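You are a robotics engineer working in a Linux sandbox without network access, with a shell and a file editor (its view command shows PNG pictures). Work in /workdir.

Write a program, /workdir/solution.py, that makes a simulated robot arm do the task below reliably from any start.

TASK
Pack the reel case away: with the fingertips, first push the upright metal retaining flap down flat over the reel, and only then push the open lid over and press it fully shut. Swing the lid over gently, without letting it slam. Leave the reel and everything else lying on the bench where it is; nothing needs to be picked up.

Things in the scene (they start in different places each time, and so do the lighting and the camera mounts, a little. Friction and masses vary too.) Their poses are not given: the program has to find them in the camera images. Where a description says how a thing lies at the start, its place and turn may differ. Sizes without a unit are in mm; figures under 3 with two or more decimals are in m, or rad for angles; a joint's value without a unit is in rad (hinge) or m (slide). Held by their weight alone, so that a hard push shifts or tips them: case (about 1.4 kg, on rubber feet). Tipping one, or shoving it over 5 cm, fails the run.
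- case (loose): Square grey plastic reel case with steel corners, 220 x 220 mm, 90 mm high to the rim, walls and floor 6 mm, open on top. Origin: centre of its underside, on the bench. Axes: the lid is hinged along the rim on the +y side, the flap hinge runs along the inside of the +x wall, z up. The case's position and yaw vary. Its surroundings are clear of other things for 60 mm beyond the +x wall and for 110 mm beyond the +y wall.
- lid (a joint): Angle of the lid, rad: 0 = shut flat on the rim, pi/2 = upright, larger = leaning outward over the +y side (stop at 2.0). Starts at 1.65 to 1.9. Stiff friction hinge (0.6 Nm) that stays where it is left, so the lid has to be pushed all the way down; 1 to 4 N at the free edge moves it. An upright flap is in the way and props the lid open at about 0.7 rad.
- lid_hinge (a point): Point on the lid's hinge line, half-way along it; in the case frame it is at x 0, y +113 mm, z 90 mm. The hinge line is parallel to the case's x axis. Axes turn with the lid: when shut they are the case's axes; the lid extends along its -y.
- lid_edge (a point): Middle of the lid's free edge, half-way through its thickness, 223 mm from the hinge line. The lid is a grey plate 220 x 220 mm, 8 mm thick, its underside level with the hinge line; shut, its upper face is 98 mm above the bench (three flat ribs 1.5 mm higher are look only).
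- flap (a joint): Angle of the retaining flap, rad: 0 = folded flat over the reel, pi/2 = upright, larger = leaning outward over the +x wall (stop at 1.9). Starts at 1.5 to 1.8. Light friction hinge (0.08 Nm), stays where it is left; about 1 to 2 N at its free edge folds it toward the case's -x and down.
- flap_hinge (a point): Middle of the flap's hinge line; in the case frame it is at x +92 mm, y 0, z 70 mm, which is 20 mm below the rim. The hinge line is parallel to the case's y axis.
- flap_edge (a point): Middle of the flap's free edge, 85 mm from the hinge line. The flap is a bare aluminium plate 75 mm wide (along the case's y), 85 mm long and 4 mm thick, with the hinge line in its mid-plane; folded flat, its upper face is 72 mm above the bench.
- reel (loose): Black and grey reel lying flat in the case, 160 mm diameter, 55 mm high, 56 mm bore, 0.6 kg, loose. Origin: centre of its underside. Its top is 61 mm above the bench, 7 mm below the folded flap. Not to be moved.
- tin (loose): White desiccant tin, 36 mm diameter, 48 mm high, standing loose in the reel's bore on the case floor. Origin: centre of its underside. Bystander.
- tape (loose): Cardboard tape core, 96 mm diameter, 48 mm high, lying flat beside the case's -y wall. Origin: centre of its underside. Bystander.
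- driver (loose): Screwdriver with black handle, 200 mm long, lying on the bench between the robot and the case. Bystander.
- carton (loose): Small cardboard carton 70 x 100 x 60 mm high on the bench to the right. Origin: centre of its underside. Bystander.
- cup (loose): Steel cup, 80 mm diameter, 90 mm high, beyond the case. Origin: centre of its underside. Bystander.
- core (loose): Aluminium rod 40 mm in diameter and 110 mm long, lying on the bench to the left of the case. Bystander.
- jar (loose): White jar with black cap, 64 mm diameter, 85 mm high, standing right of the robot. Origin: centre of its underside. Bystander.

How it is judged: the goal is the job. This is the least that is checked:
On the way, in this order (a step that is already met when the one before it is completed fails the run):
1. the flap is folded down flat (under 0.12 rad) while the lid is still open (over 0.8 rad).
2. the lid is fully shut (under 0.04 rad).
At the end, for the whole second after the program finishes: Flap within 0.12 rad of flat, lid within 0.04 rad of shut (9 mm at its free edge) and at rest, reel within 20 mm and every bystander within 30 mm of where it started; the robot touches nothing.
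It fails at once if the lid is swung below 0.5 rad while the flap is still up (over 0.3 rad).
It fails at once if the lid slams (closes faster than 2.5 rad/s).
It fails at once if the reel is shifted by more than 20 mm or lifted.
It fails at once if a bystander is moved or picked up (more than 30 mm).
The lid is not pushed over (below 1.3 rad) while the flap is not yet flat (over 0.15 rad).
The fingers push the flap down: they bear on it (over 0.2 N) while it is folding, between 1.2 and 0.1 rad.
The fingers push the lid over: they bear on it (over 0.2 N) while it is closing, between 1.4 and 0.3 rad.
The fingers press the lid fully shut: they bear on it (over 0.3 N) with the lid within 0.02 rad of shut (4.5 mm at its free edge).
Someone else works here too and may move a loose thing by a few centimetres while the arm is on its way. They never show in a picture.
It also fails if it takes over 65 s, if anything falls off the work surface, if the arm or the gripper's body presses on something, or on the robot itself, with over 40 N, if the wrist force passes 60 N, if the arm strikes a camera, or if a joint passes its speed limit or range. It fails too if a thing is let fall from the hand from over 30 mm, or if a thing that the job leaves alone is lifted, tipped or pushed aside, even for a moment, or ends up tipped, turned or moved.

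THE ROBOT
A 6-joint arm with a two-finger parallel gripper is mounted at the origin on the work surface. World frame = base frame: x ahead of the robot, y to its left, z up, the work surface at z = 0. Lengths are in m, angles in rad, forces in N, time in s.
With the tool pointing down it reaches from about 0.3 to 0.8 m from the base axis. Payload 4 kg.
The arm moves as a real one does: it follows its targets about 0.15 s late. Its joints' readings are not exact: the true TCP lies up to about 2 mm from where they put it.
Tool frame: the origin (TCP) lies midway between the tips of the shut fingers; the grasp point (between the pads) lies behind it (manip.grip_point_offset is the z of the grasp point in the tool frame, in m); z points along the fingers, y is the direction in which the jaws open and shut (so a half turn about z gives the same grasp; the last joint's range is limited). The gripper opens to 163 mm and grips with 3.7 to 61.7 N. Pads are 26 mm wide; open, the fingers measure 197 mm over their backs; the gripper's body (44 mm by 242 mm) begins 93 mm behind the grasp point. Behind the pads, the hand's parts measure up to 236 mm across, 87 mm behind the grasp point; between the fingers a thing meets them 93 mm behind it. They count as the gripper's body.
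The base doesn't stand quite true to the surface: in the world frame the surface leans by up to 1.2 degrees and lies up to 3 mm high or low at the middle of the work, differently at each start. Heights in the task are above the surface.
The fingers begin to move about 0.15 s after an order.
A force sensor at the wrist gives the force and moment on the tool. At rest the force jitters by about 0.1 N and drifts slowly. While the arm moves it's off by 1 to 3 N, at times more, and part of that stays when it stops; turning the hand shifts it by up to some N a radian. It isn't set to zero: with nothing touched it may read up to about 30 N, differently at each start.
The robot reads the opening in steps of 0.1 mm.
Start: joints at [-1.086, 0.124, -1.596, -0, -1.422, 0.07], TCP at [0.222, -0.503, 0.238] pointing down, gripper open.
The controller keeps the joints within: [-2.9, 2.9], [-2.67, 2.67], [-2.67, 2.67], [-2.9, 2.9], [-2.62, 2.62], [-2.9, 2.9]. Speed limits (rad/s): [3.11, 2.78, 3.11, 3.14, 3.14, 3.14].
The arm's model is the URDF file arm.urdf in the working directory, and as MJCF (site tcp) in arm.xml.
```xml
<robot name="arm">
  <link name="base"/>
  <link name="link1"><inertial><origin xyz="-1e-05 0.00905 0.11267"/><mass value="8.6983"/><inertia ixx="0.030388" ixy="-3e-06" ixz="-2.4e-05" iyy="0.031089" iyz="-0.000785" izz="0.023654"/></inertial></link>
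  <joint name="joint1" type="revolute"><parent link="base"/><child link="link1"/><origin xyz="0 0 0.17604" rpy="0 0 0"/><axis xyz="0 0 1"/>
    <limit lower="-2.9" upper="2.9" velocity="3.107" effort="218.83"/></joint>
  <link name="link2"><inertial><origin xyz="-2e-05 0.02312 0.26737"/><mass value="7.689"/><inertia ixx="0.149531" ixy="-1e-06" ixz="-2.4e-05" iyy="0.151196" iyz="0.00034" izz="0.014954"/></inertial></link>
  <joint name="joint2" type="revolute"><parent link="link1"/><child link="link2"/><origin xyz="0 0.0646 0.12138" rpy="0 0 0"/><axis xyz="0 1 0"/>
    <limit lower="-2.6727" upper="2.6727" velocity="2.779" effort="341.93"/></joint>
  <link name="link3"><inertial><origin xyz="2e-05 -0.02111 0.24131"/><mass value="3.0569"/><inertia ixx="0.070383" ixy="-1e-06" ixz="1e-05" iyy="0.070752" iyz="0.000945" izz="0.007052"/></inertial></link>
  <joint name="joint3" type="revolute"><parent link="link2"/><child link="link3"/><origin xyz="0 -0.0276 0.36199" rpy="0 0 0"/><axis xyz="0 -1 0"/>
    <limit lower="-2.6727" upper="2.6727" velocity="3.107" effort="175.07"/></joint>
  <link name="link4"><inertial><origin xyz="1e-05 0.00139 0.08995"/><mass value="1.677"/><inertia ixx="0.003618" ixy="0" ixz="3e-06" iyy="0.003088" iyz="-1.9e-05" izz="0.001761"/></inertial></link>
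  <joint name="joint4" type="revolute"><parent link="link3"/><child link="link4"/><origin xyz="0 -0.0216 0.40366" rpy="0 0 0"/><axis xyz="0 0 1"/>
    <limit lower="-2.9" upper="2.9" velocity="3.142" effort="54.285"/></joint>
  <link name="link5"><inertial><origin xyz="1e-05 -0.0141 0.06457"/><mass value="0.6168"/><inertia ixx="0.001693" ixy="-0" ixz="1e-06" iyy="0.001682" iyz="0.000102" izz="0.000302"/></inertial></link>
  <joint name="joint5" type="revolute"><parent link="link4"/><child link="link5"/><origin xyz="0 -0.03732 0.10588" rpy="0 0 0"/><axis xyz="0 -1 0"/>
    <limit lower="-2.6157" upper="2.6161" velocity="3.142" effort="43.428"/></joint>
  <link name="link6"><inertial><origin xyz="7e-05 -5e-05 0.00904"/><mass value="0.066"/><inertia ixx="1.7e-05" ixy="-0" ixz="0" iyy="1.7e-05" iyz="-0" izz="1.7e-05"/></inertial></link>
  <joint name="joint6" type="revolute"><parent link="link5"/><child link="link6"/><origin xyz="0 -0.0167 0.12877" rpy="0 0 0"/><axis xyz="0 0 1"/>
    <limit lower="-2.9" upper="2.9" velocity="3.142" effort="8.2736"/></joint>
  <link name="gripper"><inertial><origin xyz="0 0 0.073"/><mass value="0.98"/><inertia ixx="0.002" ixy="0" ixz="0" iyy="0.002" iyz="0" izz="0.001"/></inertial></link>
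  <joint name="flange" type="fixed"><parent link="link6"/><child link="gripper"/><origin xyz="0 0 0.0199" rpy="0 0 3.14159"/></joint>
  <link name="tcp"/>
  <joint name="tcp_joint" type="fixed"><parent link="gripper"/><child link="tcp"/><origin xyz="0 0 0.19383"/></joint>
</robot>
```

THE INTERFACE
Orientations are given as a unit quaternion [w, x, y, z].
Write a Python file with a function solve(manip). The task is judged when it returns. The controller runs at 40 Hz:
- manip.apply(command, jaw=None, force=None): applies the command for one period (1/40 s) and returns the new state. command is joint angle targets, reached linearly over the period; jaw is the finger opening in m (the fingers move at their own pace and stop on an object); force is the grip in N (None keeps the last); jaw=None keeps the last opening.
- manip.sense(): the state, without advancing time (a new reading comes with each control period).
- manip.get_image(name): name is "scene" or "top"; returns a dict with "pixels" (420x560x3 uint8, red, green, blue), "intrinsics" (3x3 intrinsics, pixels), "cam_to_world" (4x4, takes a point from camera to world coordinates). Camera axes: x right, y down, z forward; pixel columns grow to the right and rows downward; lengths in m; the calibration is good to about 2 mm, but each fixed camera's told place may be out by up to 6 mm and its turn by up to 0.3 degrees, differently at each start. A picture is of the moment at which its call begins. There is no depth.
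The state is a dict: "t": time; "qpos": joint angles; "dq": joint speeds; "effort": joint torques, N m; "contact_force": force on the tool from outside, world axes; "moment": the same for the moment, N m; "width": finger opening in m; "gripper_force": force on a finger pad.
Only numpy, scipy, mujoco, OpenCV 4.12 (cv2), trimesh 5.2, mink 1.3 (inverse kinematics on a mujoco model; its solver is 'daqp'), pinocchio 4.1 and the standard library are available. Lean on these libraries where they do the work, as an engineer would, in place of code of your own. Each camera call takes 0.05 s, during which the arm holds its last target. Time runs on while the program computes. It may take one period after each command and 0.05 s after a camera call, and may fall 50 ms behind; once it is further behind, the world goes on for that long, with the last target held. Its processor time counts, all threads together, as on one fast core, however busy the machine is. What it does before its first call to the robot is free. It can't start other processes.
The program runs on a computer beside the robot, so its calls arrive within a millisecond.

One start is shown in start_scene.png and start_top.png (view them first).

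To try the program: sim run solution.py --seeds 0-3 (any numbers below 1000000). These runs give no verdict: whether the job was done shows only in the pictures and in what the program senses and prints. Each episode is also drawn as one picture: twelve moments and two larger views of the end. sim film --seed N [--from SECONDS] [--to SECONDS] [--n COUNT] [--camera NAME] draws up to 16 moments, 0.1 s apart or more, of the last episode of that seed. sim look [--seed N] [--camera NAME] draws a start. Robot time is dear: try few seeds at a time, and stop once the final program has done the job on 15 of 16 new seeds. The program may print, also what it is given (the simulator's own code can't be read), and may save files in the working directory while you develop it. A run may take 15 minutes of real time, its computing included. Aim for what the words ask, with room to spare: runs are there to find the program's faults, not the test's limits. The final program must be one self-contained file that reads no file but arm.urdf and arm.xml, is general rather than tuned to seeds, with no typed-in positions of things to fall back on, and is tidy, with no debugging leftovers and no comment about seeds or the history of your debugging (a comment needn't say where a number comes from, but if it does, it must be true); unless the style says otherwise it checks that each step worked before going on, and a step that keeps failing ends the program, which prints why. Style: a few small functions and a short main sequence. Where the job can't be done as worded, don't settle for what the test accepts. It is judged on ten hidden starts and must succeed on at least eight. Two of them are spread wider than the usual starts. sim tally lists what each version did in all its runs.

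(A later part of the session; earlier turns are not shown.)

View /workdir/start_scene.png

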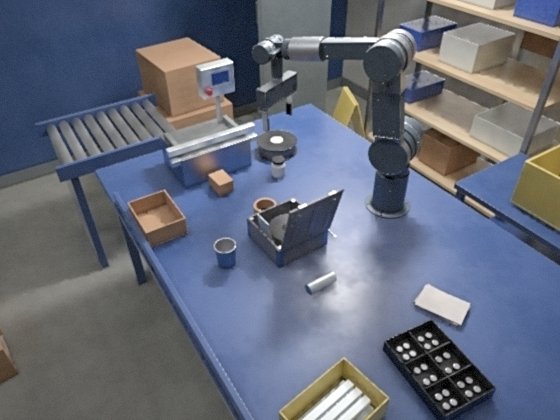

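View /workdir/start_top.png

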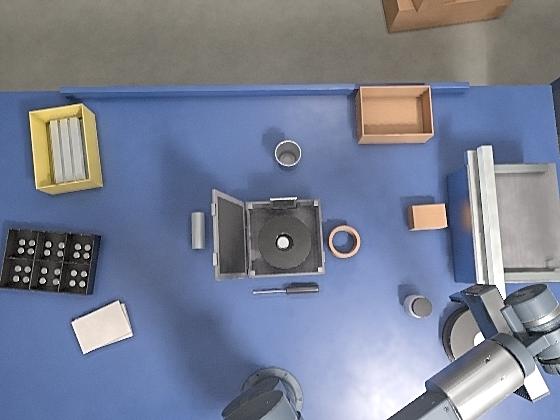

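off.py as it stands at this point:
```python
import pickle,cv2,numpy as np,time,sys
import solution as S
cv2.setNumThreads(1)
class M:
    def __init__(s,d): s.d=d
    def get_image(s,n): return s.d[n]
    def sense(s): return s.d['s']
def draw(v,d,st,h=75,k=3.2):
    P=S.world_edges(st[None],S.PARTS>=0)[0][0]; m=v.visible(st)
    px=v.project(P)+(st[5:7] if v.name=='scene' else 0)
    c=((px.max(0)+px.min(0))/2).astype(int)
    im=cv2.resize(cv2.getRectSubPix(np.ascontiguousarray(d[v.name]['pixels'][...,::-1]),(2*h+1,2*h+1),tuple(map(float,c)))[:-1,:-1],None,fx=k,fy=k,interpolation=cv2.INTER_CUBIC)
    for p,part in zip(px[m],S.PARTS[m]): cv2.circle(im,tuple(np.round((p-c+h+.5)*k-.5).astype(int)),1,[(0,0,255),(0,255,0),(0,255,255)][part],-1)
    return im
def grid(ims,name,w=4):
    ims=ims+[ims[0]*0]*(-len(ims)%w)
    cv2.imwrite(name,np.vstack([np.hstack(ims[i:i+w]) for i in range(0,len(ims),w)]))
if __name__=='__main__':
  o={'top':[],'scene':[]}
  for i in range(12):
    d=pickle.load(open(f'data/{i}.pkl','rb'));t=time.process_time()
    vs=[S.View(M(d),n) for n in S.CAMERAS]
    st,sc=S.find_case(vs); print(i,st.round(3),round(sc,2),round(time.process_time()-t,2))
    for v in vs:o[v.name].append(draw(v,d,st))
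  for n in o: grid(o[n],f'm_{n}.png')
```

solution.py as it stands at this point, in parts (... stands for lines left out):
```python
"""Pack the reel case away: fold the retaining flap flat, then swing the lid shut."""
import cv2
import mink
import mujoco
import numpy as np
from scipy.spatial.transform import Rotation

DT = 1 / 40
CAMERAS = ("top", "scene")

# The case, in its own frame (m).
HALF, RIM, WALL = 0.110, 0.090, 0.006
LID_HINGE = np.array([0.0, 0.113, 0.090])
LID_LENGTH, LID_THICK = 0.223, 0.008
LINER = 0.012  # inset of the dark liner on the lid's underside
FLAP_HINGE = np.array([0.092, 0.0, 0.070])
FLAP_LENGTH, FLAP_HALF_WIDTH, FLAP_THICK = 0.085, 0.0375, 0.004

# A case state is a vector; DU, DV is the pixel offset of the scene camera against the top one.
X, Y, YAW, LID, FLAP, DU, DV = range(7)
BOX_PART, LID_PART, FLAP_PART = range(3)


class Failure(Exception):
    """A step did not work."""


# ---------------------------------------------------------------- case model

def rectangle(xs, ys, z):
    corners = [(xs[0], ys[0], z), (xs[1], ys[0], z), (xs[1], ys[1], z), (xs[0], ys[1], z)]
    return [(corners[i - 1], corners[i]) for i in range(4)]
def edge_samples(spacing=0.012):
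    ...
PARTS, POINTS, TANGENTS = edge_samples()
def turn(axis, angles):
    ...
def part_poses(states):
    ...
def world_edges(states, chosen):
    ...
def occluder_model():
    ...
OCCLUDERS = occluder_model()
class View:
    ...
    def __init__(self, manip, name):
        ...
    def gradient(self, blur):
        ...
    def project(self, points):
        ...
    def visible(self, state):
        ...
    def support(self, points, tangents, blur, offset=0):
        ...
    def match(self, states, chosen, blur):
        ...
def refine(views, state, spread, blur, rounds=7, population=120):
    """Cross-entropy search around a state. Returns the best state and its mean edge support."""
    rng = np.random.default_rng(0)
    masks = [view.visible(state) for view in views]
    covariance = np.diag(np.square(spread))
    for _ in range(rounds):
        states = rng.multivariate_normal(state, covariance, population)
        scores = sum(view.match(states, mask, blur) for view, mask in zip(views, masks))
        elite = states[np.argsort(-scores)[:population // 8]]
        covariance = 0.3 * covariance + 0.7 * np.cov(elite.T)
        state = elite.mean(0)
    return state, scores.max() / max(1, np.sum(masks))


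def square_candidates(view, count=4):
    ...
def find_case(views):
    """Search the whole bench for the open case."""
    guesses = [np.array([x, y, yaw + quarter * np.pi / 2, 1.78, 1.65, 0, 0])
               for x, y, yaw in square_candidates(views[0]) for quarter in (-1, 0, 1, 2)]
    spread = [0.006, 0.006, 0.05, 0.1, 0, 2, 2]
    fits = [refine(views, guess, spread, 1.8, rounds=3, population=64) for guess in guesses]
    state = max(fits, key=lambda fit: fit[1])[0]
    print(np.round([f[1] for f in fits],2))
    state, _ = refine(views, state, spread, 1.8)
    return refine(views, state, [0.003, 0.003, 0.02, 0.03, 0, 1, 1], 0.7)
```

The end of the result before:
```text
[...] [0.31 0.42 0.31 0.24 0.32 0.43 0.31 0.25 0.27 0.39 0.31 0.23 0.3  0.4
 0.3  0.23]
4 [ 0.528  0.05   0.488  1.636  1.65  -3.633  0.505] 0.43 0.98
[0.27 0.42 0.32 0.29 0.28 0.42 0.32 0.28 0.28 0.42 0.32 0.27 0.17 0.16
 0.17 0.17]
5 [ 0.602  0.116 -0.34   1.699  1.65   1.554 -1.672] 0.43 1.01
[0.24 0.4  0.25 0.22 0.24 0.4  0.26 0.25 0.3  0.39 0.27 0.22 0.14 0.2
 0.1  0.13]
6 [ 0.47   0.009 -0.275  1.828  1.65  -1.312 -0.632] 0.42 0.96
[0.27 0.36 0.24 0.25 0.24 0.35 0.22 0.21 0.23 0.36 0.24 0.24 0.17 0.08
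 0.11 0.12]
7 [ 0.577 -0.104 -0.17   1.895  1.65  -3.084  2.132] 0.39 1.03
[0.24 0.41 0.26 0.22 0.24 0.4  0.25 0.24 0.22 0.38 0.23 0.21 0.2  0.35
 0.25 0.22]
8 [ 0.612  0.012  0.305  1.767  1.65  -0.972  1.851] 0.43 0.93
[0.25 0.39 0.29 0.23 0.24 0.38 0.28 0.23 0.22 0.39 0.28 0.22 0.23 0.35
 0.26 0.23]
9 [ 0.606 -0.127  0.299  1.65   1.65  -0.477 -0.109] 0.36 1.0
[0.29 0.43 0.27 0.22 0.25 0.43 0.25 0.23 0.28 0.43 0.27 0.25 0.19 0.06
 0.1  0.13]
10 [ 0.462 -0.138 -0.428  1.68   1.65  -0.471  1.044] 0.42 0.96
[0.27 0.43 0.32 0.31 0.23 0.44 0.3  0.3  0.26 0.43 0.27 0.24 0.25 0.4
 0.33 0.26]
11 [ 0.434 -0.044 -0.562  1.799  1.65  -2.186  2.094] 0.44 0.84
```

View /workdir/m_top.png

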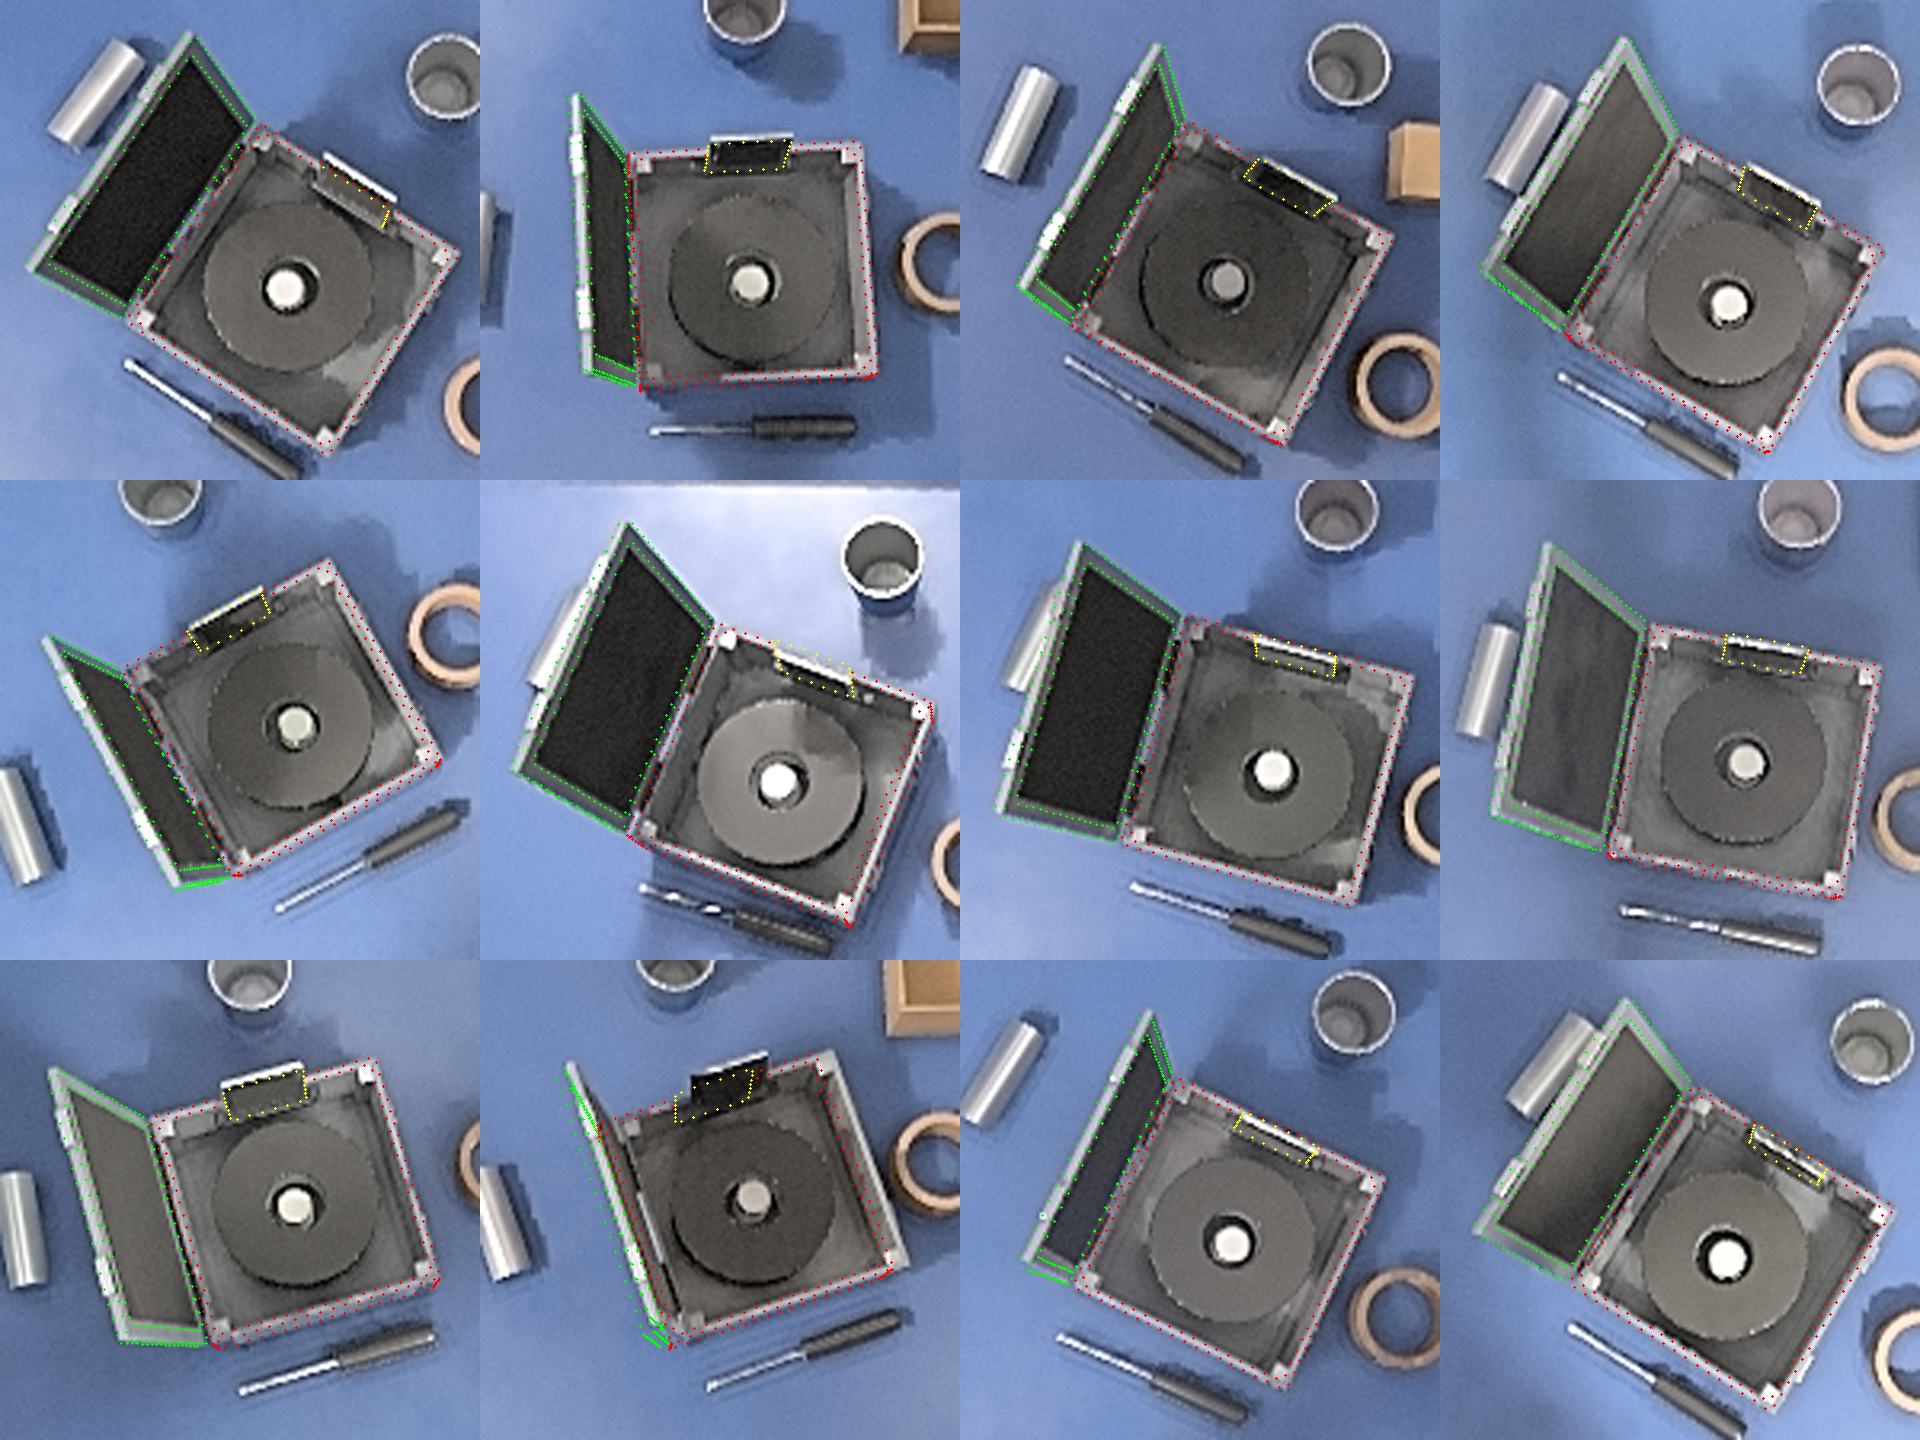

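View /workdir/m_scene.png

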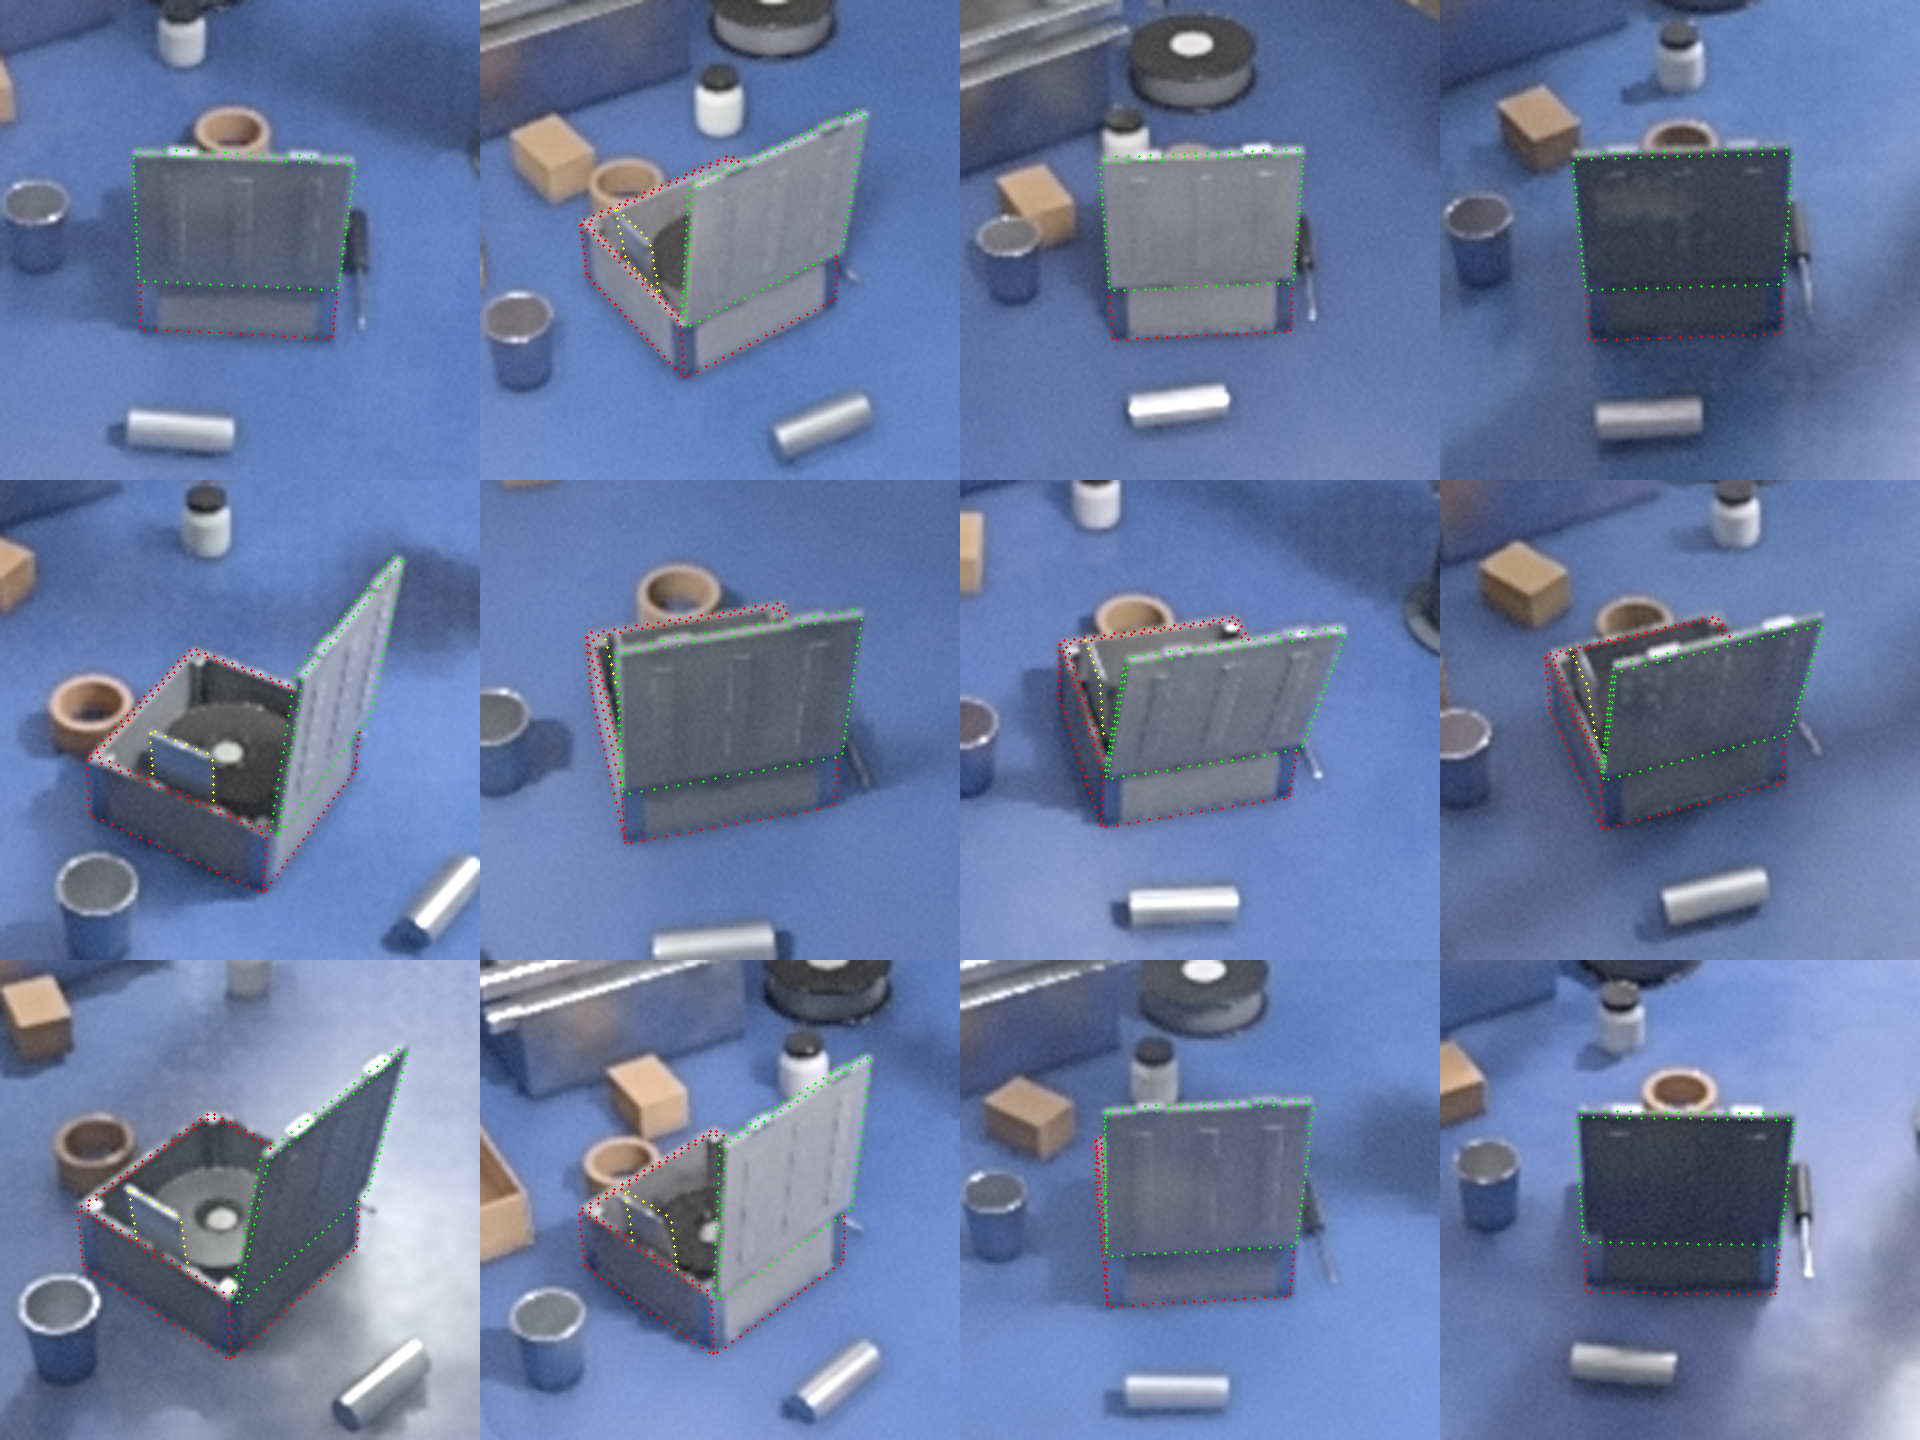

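```bash
cd /workdir; python3 - <<'E'
s=open('solution.py').read()
s=s.replace('''    rng = np.random.default_rng(0)
''','').replace('rng.multi','RNG.multi').replace('''CAMERAS = ("top", "scene")
''','''CAMERAS = ("top", "scene")
RNG = np.random.default_rng(0)
''')
i=s.index("    state = max(fits, key")
s=s[:i]+'''    return polish(views, best_of(fits)[0], np.array([0.004, 0.004, 0.02, 0.04, 0, 1.5, 1.5]))


def best_of(fits):
    return max(fits, key=lambda fit: fit[1])


def polish(views, state, spread):
    """Fine fit. It restarts a little to each side, so as not to settle on a neighbouring parallel edge."""
    starts = [state.copy() for _ in range(5)]
    sides = turn((0, 0, 1), state[YAW] + np.arange(4) * np.pi / 2)[:, :2, 0]
    for start, side in zip(starts, sides):
        start[:2] += 0.011 * side
    state, _ = best_of([refine(views, start, spread, 0.7, rounds=6, population=96) for start in starts])
    return refine(views, state, spread / 2, 0.7)
'''
open('solution.py','w').write(s)
E
cat > rep.py <<'E'
from off import *
for i in range(12):
    d=pickle.load(open(f'data/{i}.pkl','rb'));R=[];t=time.process_time()
    for k in range(6):
        d['top'],d['top2']=d['top2'],d['top']
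        st,sc=S.find_case([S.View(M(d),n) for n in S.CAMERAS]);R.append(np.r_[st,sc])
    print(i,np.median(R,0).round(3),np.ptp(R,axis=0).round(3),round((time.process_time()-t)/6,2))
E
export OMP_NUM_THREADS=1 OPENBLAS_NUM_THREADS=1; python3 rep.py; python3 off.py >/dev/null
```

View /workdir/m_top.png

```text
0 [ 0.463 -0.017 -0.588  1.759  1.65   3.62  -1.434  0.459] [0.002 0.001 0.007 0.002 0.    0.326 0.076 0.002] 0.71
1 [ 0.549 -0.14   0.075  1.725  1.65  -0.304  0.331  0.412] [0.    0.    0.001 0.001 0.    0.164 0.093 0.001] 0.81
2 [ 0.427 -0.195 -0.499  1.759  1.65   2.978  2.793  0.436] [0.    0.001 0.003 0.004 0.    0.209 0.155 0.002] 0.76
3 [ 0.536 -0.068 -0.511  1.764  1.65   0.026  0.72   0.431] [0.001 0.    0.001 0.002 0.    0.41  0.089 0.001] 0.82
4 [ 0.528  0.05   0.488  1.636  1.65  -3.491  0.424  0.429] [0.    0.001 0.002 0.002 0.    0.095 0.225 0.   ] 0.77
5 [ 0.601  0.111 -0.335  1.722  1.65   1.848 -1.699  0.437] [0.    0.    0.001 0.002 0.    0.043 0.083 0.   ] 0.81
6 [ 0.47   0.01  -0.276  1.825  1.65  -1.272 -0.751  0.425] [0.001 0.002 0.003 0.01  0.    0.191 0.255 0.001] 0.81
7 [ 0.577 -0.104 -0.17   1.892  1.65  -2.436  0.513  0.386] [0.    0.    0.002 0.002 0.    0.18  0.1   0.002] 1.01
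8 [ 0.612  0.012  0.304  1.767  1.65  -0.895  1.834  0.428] [0.    0.    0.001 0.001 0.    0.051 0.054 0.001] 0.89
9 [ 0.61  -0.142  0.3    1.681  1.65   2.091  1.719  0.413] [0.    0.    0.001 0.001 0.    0.128 0.126 0.   ] 0.82
10 [ 0.463 -0.137 -0.427  1.679  1.65  -0.526  1.046  0.424] [0.001 0.001 0.001 0.006 0.    0.049 0.109 0.002] 0.75
11 [ 0.434 -0.044 -0.562  1.799  1.65  -2.129  2.068  0.44 ] [0.    0.    0.002 0.004 0.    0.107 0.332 0.001] 0.82
```

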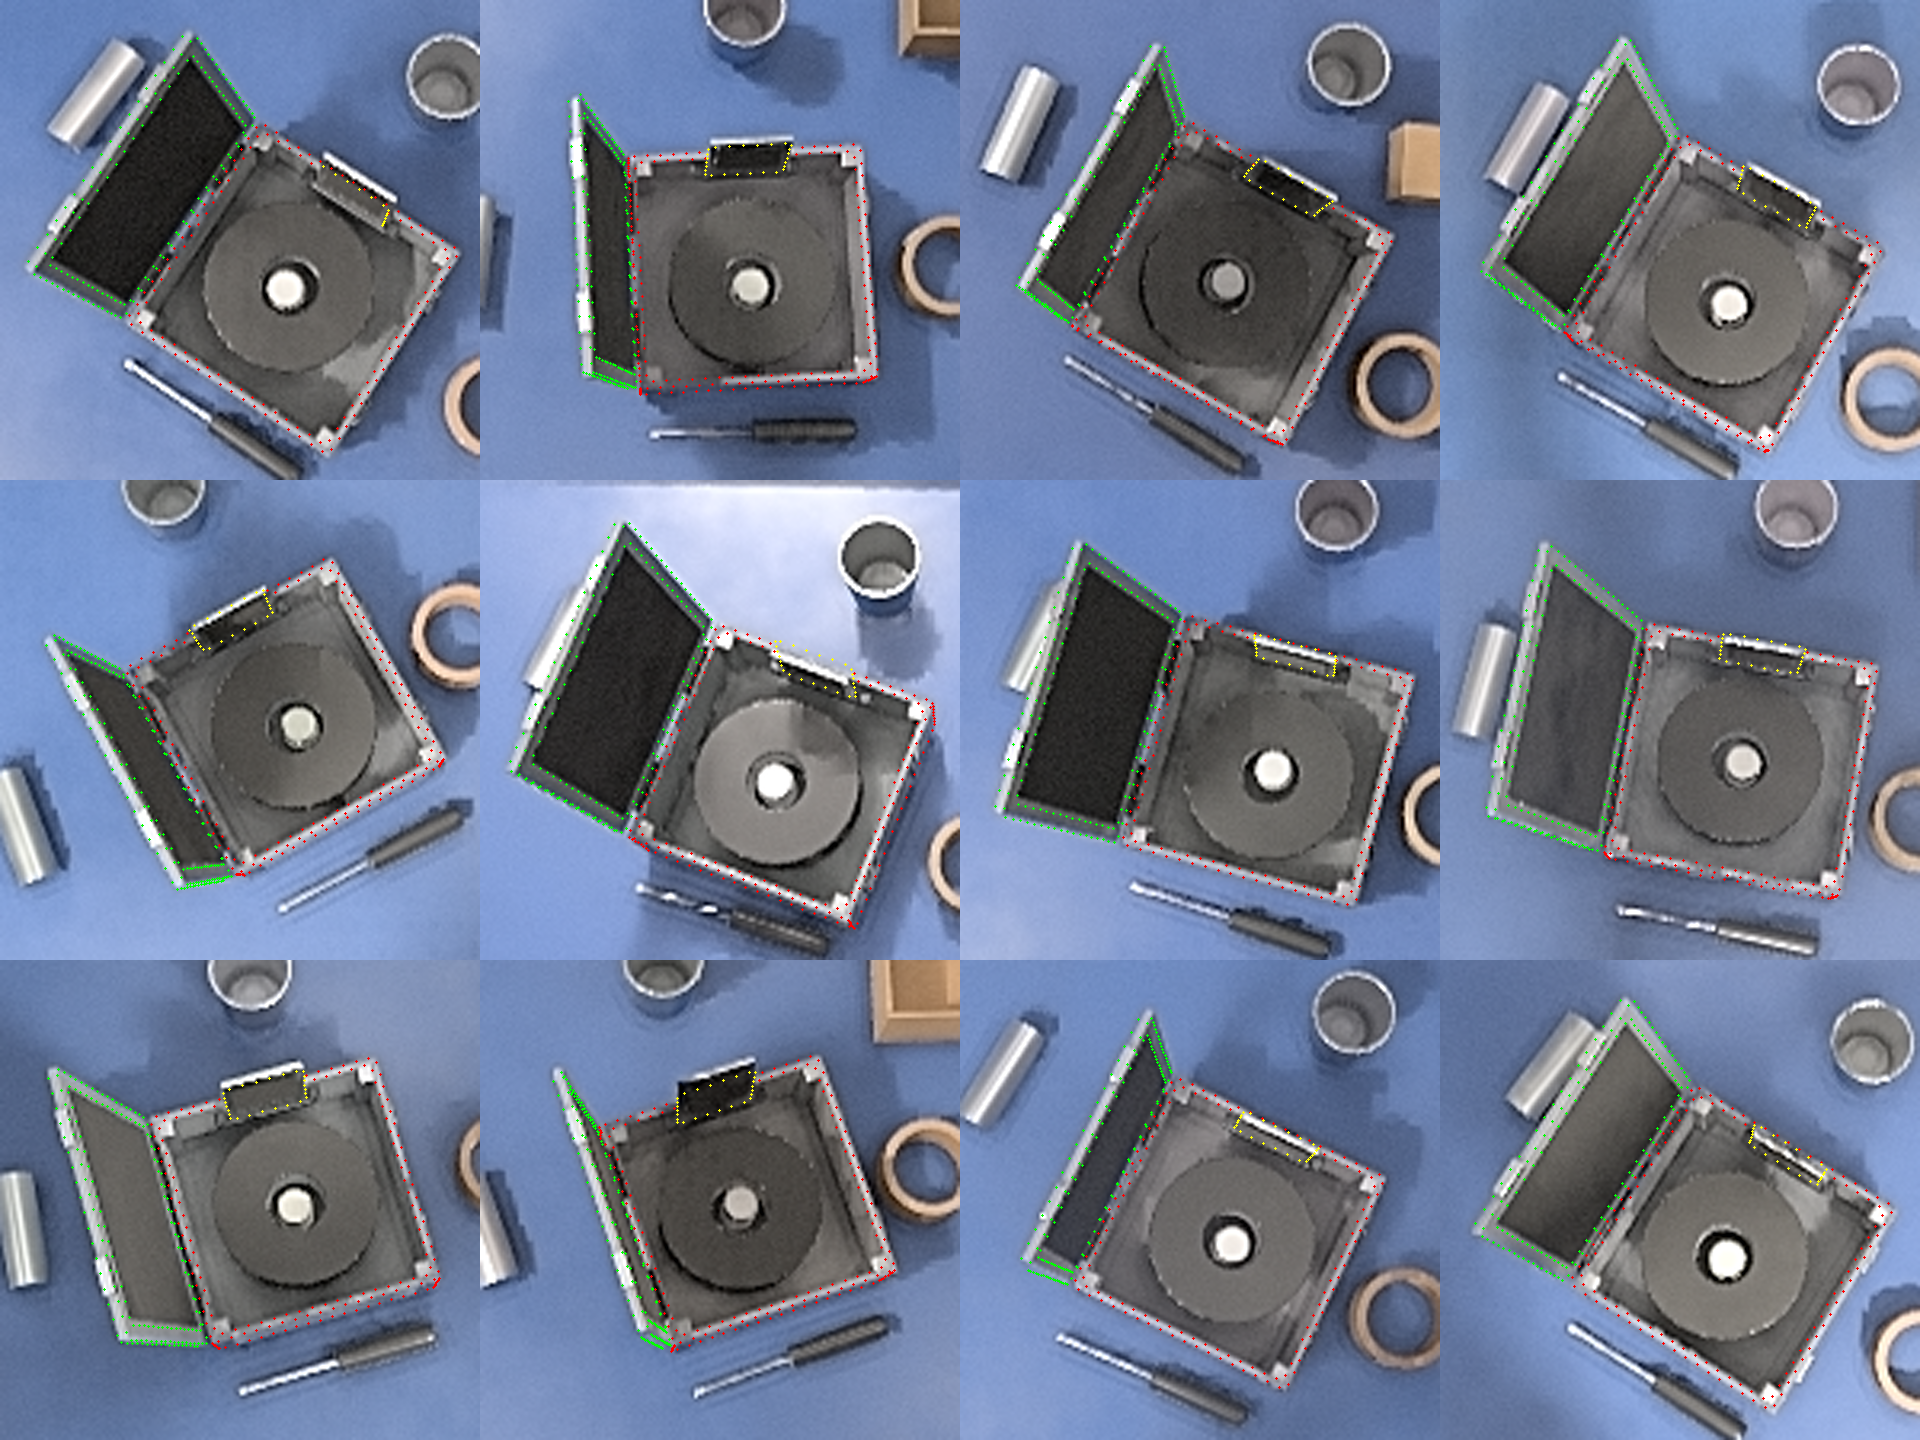

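```bash
cd /workdir; cat >> solution.py <<'E'


def has_moved(views, state):
    """Whether the case is no longer where the state puts it; works with the arm in the way."""
    shifts = np.mgrid[-0.06:0.061:0.006, -0.06:0.061:0.006].reshape(2, -1).T
    states = np.tile(state, (len(shifts), 1))
    states[:, :2] += shifts
    shifted = states[np.argmax(sum(view.match(states, view.visible(state), 1.8) for view in views))]
    spread = [0.003, 0.003, 0.03, 0, 0, 0, 0]
    now, support = best_of([refine(views, start, spread, 0.7) for start in (state, shifted)])
    print("   track", (now - state)[:3].round(4), round(support, 2))
    return support < MIN_SUPPORT or np.linalg.norm((now - state)[:2]) > 0.008 or abs((now - state)[YAW]) > 0.06


def seen_angle(views, state, joint):
    """The angle of the lid or the flap that explains the pictures best."""
    def score(angle):
        trial = state.copy()
        trial[joint] = angle
        masks = [view.visible(trial) for view in views]
        return sum(view.match(trial[None], mask, 0.7)[0] - 0.1 * mask.sum() for view, mask in zip(views, masks))
    return max(np.arange(0, 1.95, 0.04), key=score)


def look(manip):
    return [View(manip, name) for name in CAMERAS]


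def locate(manip):
    """The state of the open case, from fresh pictures."""
    for _ in range(ATTEMPTS):
        state, support = find_case(look(manip))
        if support > MIN_SUPPORT:
            print(f"case at ({state[X]:.3f}, {state[Y]:.3f}), yaw {state[YAW]:.2f}, lid {state[LID]:.2f}"
                  f" (edge support {support:.2f})")
            return state
    raise Failure("no open case was found in the pictures")


# ---------------------------------------------------------------- arm

def tool_rotation(point, heading):
    """Fingers down with the jaw axis along the heading, leaning outward just enough to reach far points."""
    radius = np.hypot(*point[:2])
    leans = np.linspace(0.5, 0, 26)
    stretch = np.hypot(radius - HAND_LENGTH * np.sin(leans), point[2] + HAND_LENGTH * np.cos(leans) - SHOULDER_HEIGHT)
    lean = np.interp(MAX_STRETCH, stretch, leans)
    down = turn((0, 0, 1), [heading + np.pi / 2])[0] @ np.diag([1, -1, -1])
    return turn((point[1] / radius, -point[0] / radius, 0), [lean])[0] @ down


class Arm:
    """Moves the shut fingertips along paths, watching the wrist force."""

    def __init__(self, manip):
        self.manip = manip
        self.model = mujoco.MjModel.from_xml_path("arm.xml")
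        self.ik = mink.Configuration(self.model)
        self.task = mink.FrameTask("tcp", "site", position_cost=1.0, orientation_cost=0.3)
        self.limits = [mink.ConfigurationLimit(self.model)]
        self.set_target(manip.sense()["qpos"])

    def pose_at(self, joints):
        self.ik.update(joints)
        return self.ik.get_transform_frame_to_world("tcp", "site")

    def set_target(self, joints):
        self.joints = np.array(joints)
        pose = self.pose_at(joints)
        jaw_axis = pose.rotation().as_matrix()[:, 1]
        self.point, self.heading = pose.translation(), np.arctan2(jaw_axis[1], jaw_axis[0])

    def plan(self, points, headings):
        """Joint targets for a densely sampled path."""
        self.ik.update(self.joints)
        path = []
        for point, heading in zip(points, headings):
            rotation = mink.SO3.from_matrix(tool_rotation(point, heading))
            self.task.set_target(mink.SE3.from_rotation_and_translation(rotation, point))
            for _ in range(2):
                velocity = mink.solve_ik(self.ik, [self.task], DT, "daqp", 1e-6, limits=self.limits)
                self.ik.integrate_inplace(velocity, DT)
            if np.linalg.norm(self.task.compute_error(self.ik)) > 0.003:
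                raise Failure(f"the arm cannot reach {point.round(3)}")
            path.append(self.ik.q)
        return np.array(path)

    def hold(self, seconds):
        """Stand still; returns the wrist force at the end."""
        for _ in range(round(seconds / DT)):
            state = self.manip.apply(self.joints, jaw=0.0, force=GRIP)
        return state["contact_force"]

    def follow(self, waypoints, speed, heading=None, force_limit=np.inf):
        """Run along a polyline. Stops and returns False if the force changes by more than the limit."""
        corners = np.vstack([self.point, waypoints])
        distance = np.r_[0, np.cumsum(np.linalg.norm(np.diff(corners, axis=0), axis=1))]
        heading = self.heading if heading is None else heading
        cruise = max(distance[-1] / speed, abs(heading - self.heading) / TURN_SPEED, DT)
        ramp = np.hanning(round((0.2 + speed) / DT))
        progress = np.cumsum(np.convolve(np.ones(round(cruise / DT)), ramp))
        progress /= progress[-1]
        points = np.column_stack([np.interp(progress * distance[-1], distance, axis) for axis in corners.T])
        headings = self.heading + progress * (heading - self.heading)
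        path = self.plan(points, headings)
        if np.abs(np.diff(path, axis=0)).max() > MAX_JOINT_SPEED * DT:
            raise Failure("the path would turn a joint too fast")
        zero = self.manip.sense()["contact_force"]
        for self.joints, self.point, self.heading in zip(path, points, headings):
            state = self.manip.apply(self.joints, jaw=0.0, force=GRIP)
            if np.linalg.norm(state["contact_force"] - zero) > force_limit:
                self.joints = state["qpos"]
                self.point = self.pose_at(self.joints).translation()
                return False
        return True

    def rise(self):
        self.follow([np.r_[self.point[:2], TRAVEL_HEIGHT]], TRAVEL_SPEED)

    def heading_along(self, state):
        """The heading that lines the hand up with the lid's hinge, with the last joint nearest mid-range."""
        neutral = self.heading + self.joints[5] - self.joints[0] + np.arctan2(state[Y], state[X])
        return state[YAW] + np.pi * np.round((neutral - state[YAW]) / np.pi)


# ---------------------------------------------------------------- the job

def to_world(state, points):
    return np.asarray(points) @ turn((0, 0, 1), [state[YAW]])[0].T + [state[X], state[Y], 0]


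def push_path(leaf, start_angle):
    """Fingertip path in the case frame, from clear behind a leaf to just above its flat position."""
    angles = np.linspace(start_angle + CLEARANCE / leaf.length, STANDOFF / leaf.radius, 60)
    leaning_back = angles > np.pi / 2  # there the fingers meet the free edge and stay level
    forward = np.where(leaning_back, leaf.length, leaf.radius) * np.cos(angles) - leaf.face * np.sin(angles)
    up = np.where(leaning_back, leaf.radius, leaf.radius * np.sin(angles) + leaf.face * np.cos(angles))
    return leaf.hinge + np.outer(forward - leaf.finger, leaf.closing) + np.outer(up, UP)


def step_aside(arm, state):
    """Lift the hand and park it where both cameras see the whole case."""
    arm.rise()
    bearing = np.arctan2(state[Y], state[X]) - 0.55
    arm.follow([[0.48 * np.cos(bearing), 0.48 * np.sin(bearing), TRAVEL_HEIGHT]], TRAVEL_SPEED)
    arm.hold(0.2)


def push_flat(arm, state, leaf, start_angle):
    """Swing a leaf over and press it on its stop. Returns what went wrong, or None."""
    path = to_world(state, push_path(leaf, start_angle))
    hover = path[0] + UP * (leaf.length - leaf.radius + CLEARANCE)
    above = np.r_[(hover if leaf is LID_LEAF else state)[:2], TRAVEL_HEIGHT]
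    arm.follow([above], TRAVEL_SPEED, arm.heading_along(state))
    for point, speed in ((hover, 0.2), (path[0], 0.05)):
        if not arm.follow([point], speed, force_limit=BUMP_FORCE):
            return "the fingers met something on the way in"
        arm.hold(0.2)
        if has_moved(look(arm.manip), state):
            return "the case has been moved"
    if not arm.follow(path, leaf.speed, force_limit=BUMP_FORCE):
        return "it resisted too much"
    before = arm.hold(0.2)
    if arm.follow([path[-1] - UP * 2 * STANDOFF], PRESS_SPEED, force_limit=PRESS_FORCE):
        return "the fingers felt no stop"
    force = (arm.hold(0.4) - before)[2]
    gap = arm.point[2] - leaf.hinge[2] - leaf.face
    print(f"{leaf.name}: pressed with {force:.1f} N, {1000 * gap:+.1f} mm from its nominal flat height")
    return None if abs(gap) < HEIGHT_TOLERANCE else "it stopped at the wrong height"


def shut(arm, state, leaf):
    """Push a leaf flat and confirm it by sight, trying again if need be. Returns the case's new state."""
    for _ in range(ATTEMPTS):
        problem = push_flat(arm, state, leaf, leaf.start_angle(state))
        step_aside(arm, state)
        views = look(arm.manip)
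        state[leaf.joint] = seen_angle(views, state, leaf.joint)
        print(leaf.name, "seen", state[leaf.joint], problem)
        return state


def solve(manip):
    try:
        arm = Arm(manip)
        state = locate(manip)
        state = shut(arm, state, FLAP_LEAF)
        shut(arm, state, LID_LEAF)
        print("done: flap flat, lid shut")
    except Failure as failure:
        print("stopped:", failure)
E
python3 - <<'E'
s=open('solution.py').read()
s=s.replace('''    print(np.round([f[1] for f in fits],2))\n''','')
s=s.replace('import cv2\n','from collections import namedtuple\n\nimport cv2\n')
s=s.replace('''

class Failure''','''MIN_SUPPORT = 0.30  # mean edge support below which a fit is not trusted

# The arm: lengths from arm.urdf, speeds in m/s and rad/s, forces in N.
SHOULDER_HEIGHT, HAND_LENGTH, MAX_STRETCH = 0.297, 0.343, 0.83
TRAVEL_HEIGHT = 0.37  # clears the open lid
TRAVEL_SPEED, PRESS_SPEED, TURN_SPEED, MAX_JOINT_SPEED = 0.35, 0.008, 1.2, 2.4
GRIP, BUMP_FORCE, PRESS_FORCE = 30.0, 12.0, 5.0
CLEARANCE, STANDOFF, HEIGHT_TOLERANCE = 0.028, 0.014, 0.011
ATTEMPTS = 3
UP = np.array([0.0, 0.0, 1.0])

# A hinged plate to push flat. closing: the way it falls; face: height of the pushed face over the hinge;
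# radius: where the fingertips bear; finger: their half thickness that way; speed: theirs along the arc.
Leaf = namedtuple("Leaf", "name joint hinge closing length face radius finger speed start_angle")
FLAP_LEAF = Leaf("flap", FLAP, FLAP_HINGE, (-1, 0, 0), FLAP_LENGTH, FLAP_THICK / 2, 0.060, 0.010, 0.05, lambda s: 1.8)
LID_LEAF = Leaf("lid", LID, LID_HINGE, (0, -1, 0), LID_LENGTH, LID_THICK, 0.193, 0.013, 0.07, lambda s: s[LID])


class Failure''',1)
open('solution.py','w').write(s)
E
cat > dev.py <<'E'
import pickle,os,numpy as np
ns={'__name__':'sol'}
exec(open('solution.py').read(),ns)
class W:
    def __init__(s,m): s.m=m; s.log=[]; s.im=[]
    def apply(s,q,**k):
        r=s.m.apply(q,**k); s.log.append((np.array(q),r)); return r
    def sense(s): return s.m.sense()
    def get_image(s,n):
        r=s.m.get_image(n)
        if n=='top': s.im.append({})
        s.im[-1][n]=r; s.im[-1]['s']=s.m.sense(); return r
def solve(m):
    w=W(m)
    try: ns['solve'](w)
    finally:
        os.makedirs('logs',exist_ok=True)
        k=len(os.listdir('logs')); print('log',k)
        pickle.dump((w.log,w.im),open('logs/%d.pkl'%k,'wb'))
E
cat > kin.py <<'E'
# offline reach / joint-range check with a perfect-tracking stand-in for the robot
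import numpy as np, itertools, solution as S
S.has_moved=lambda *a:False; S.look=lambda m:None
class M:
    def __init__(s): s.q=np.array([-1.086,.124,-1.596,0,-1.422,.07]); s.Q=[]
    def sense(s): return dict(qpos=s.q,contact_force=np.zeros(3))
    def apply(s,q,**k): s.q=q; s.Q.append(q); return s.sense()
for x,y,yaw in itertools.product((.39,.66),(-.23,.16),(-.8,0,.8)):
    m=M();a=S.Arm(m);st=np.array([x,y,yaw,1.9,1.65,0,0])
    try:
        for l,an in((S.FLAP_LEAF,1.8),(S.LID_LEAF,1.9)): S.push_flat(a,st,l,an);S.step_aside(a,st)
        Q=np.array(m.Q);print(x,y,yaw,len(Q)/40,Q.min(0).round(1),Q.max(0).round(1),(abs(np.diff(Q,axis=0)).max(0)*40).round(1))
    except S.Failure as e: print(x,y,yaw,e)
E
python3 kin.py
```

```text
0.39 -0.23 -0.8 31.325 [-1.1 -0.2 -2.1 -0.  -1.7 -1.8] [-0.1  0.3 -1.3  0.  -1.   0.1] [0.8 0.5 0.7 0.  0.7 0.9]
0.39 -0.23 0 30.8 [-1.1 -0.4 -2.  -0.  -1.7  0.1] [ 0.1  0.3 -1.5  0.  -1.   1.7] [1.  0.5 0.6 0.  0.7 1.1]
0.39 -0.23 0.8 30.7 [-1.1 -0.8 -2.2 -0.  -1.9 -0.2] [-0.1  0.2 -1.4  0.  -1.   0.6] [1.2 0.8 0.7 0.  0.7 1.2]
0.39 0.16 -0.8 31.475 [-1.1 -0.5 -2.3 -0.  -1.7 -0.9] [ 0.6  0.4 -1.   0.  -1.   0.1] [1.  0.7 0.7 0.  0.8 0.9]
0.39 0.16 0 31.925 [-1.1 -0.5 -2.2 -0.  -1.7 -1.7] [ 0.9  0.2 -1.3  0.  -1.   0.1] [0.9 0.6 0.7 0.  0.8 0.8]
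0.39 0.16 0.8 31.75 [-1.1 -0.5 -2.1 -0.  -1.7  0.1] [ 1.1  0.2 -1.5  0.  -1.   1.8] [1.  0.7 0.7 0.  0.7 1. ]
0.66 -0.23 -0.8 32.475 [-1.1 -0.1 -1.6 -0.  -1.8 -1.6] [-0.   1.  -0.6  0.  -1.2  0.1] [0.7 1.1 1.6 0.  0.8 0.8]
0.66 -0.23 0 32.35 [-1.1 -0.1 -1.6 -0.  -1.8  0.1] [ 0.1  1.  -0.6  0.  -1.3  1.6] [0.7 1.  1.4 0.  0.8 0.9]
0.66 -0.23 0.8 32.0 [-1.1 -0.1 -1.7 -0.  -1.8 -0. ] [-0.1  0.8 -0.6  0.  -1.2  0.7] [0.8 1.1 1.6 0.  0.8 0.8]
0.66 0.16 -0.8 32.975 [-1.1 -0.1 -1.8 -0.  -1.8 -1. ] [ 0.4  0.8 -0.6  0.  -1.2  0.1] [0.7 1.2 1.7 0.  0.9 0.6]
0.66 0.16 0 33.05 [-1.1 -0.1 -1.8 -0.  -1.8 -1.8] [ 0.6  1.  -0.6  0.  -1.2  0.1] [0.7 1.1 1.6 0.  0.7 0.8]
0.66 0.16 0.8 32.925 [-1.1 -0.1 -1.8 -0.  -1.8  0.1] [ 0.6  1.  -0.6  0.  -1.2  1.4] [0.7 0.9 1.2 0.  0.7 0.7]
```

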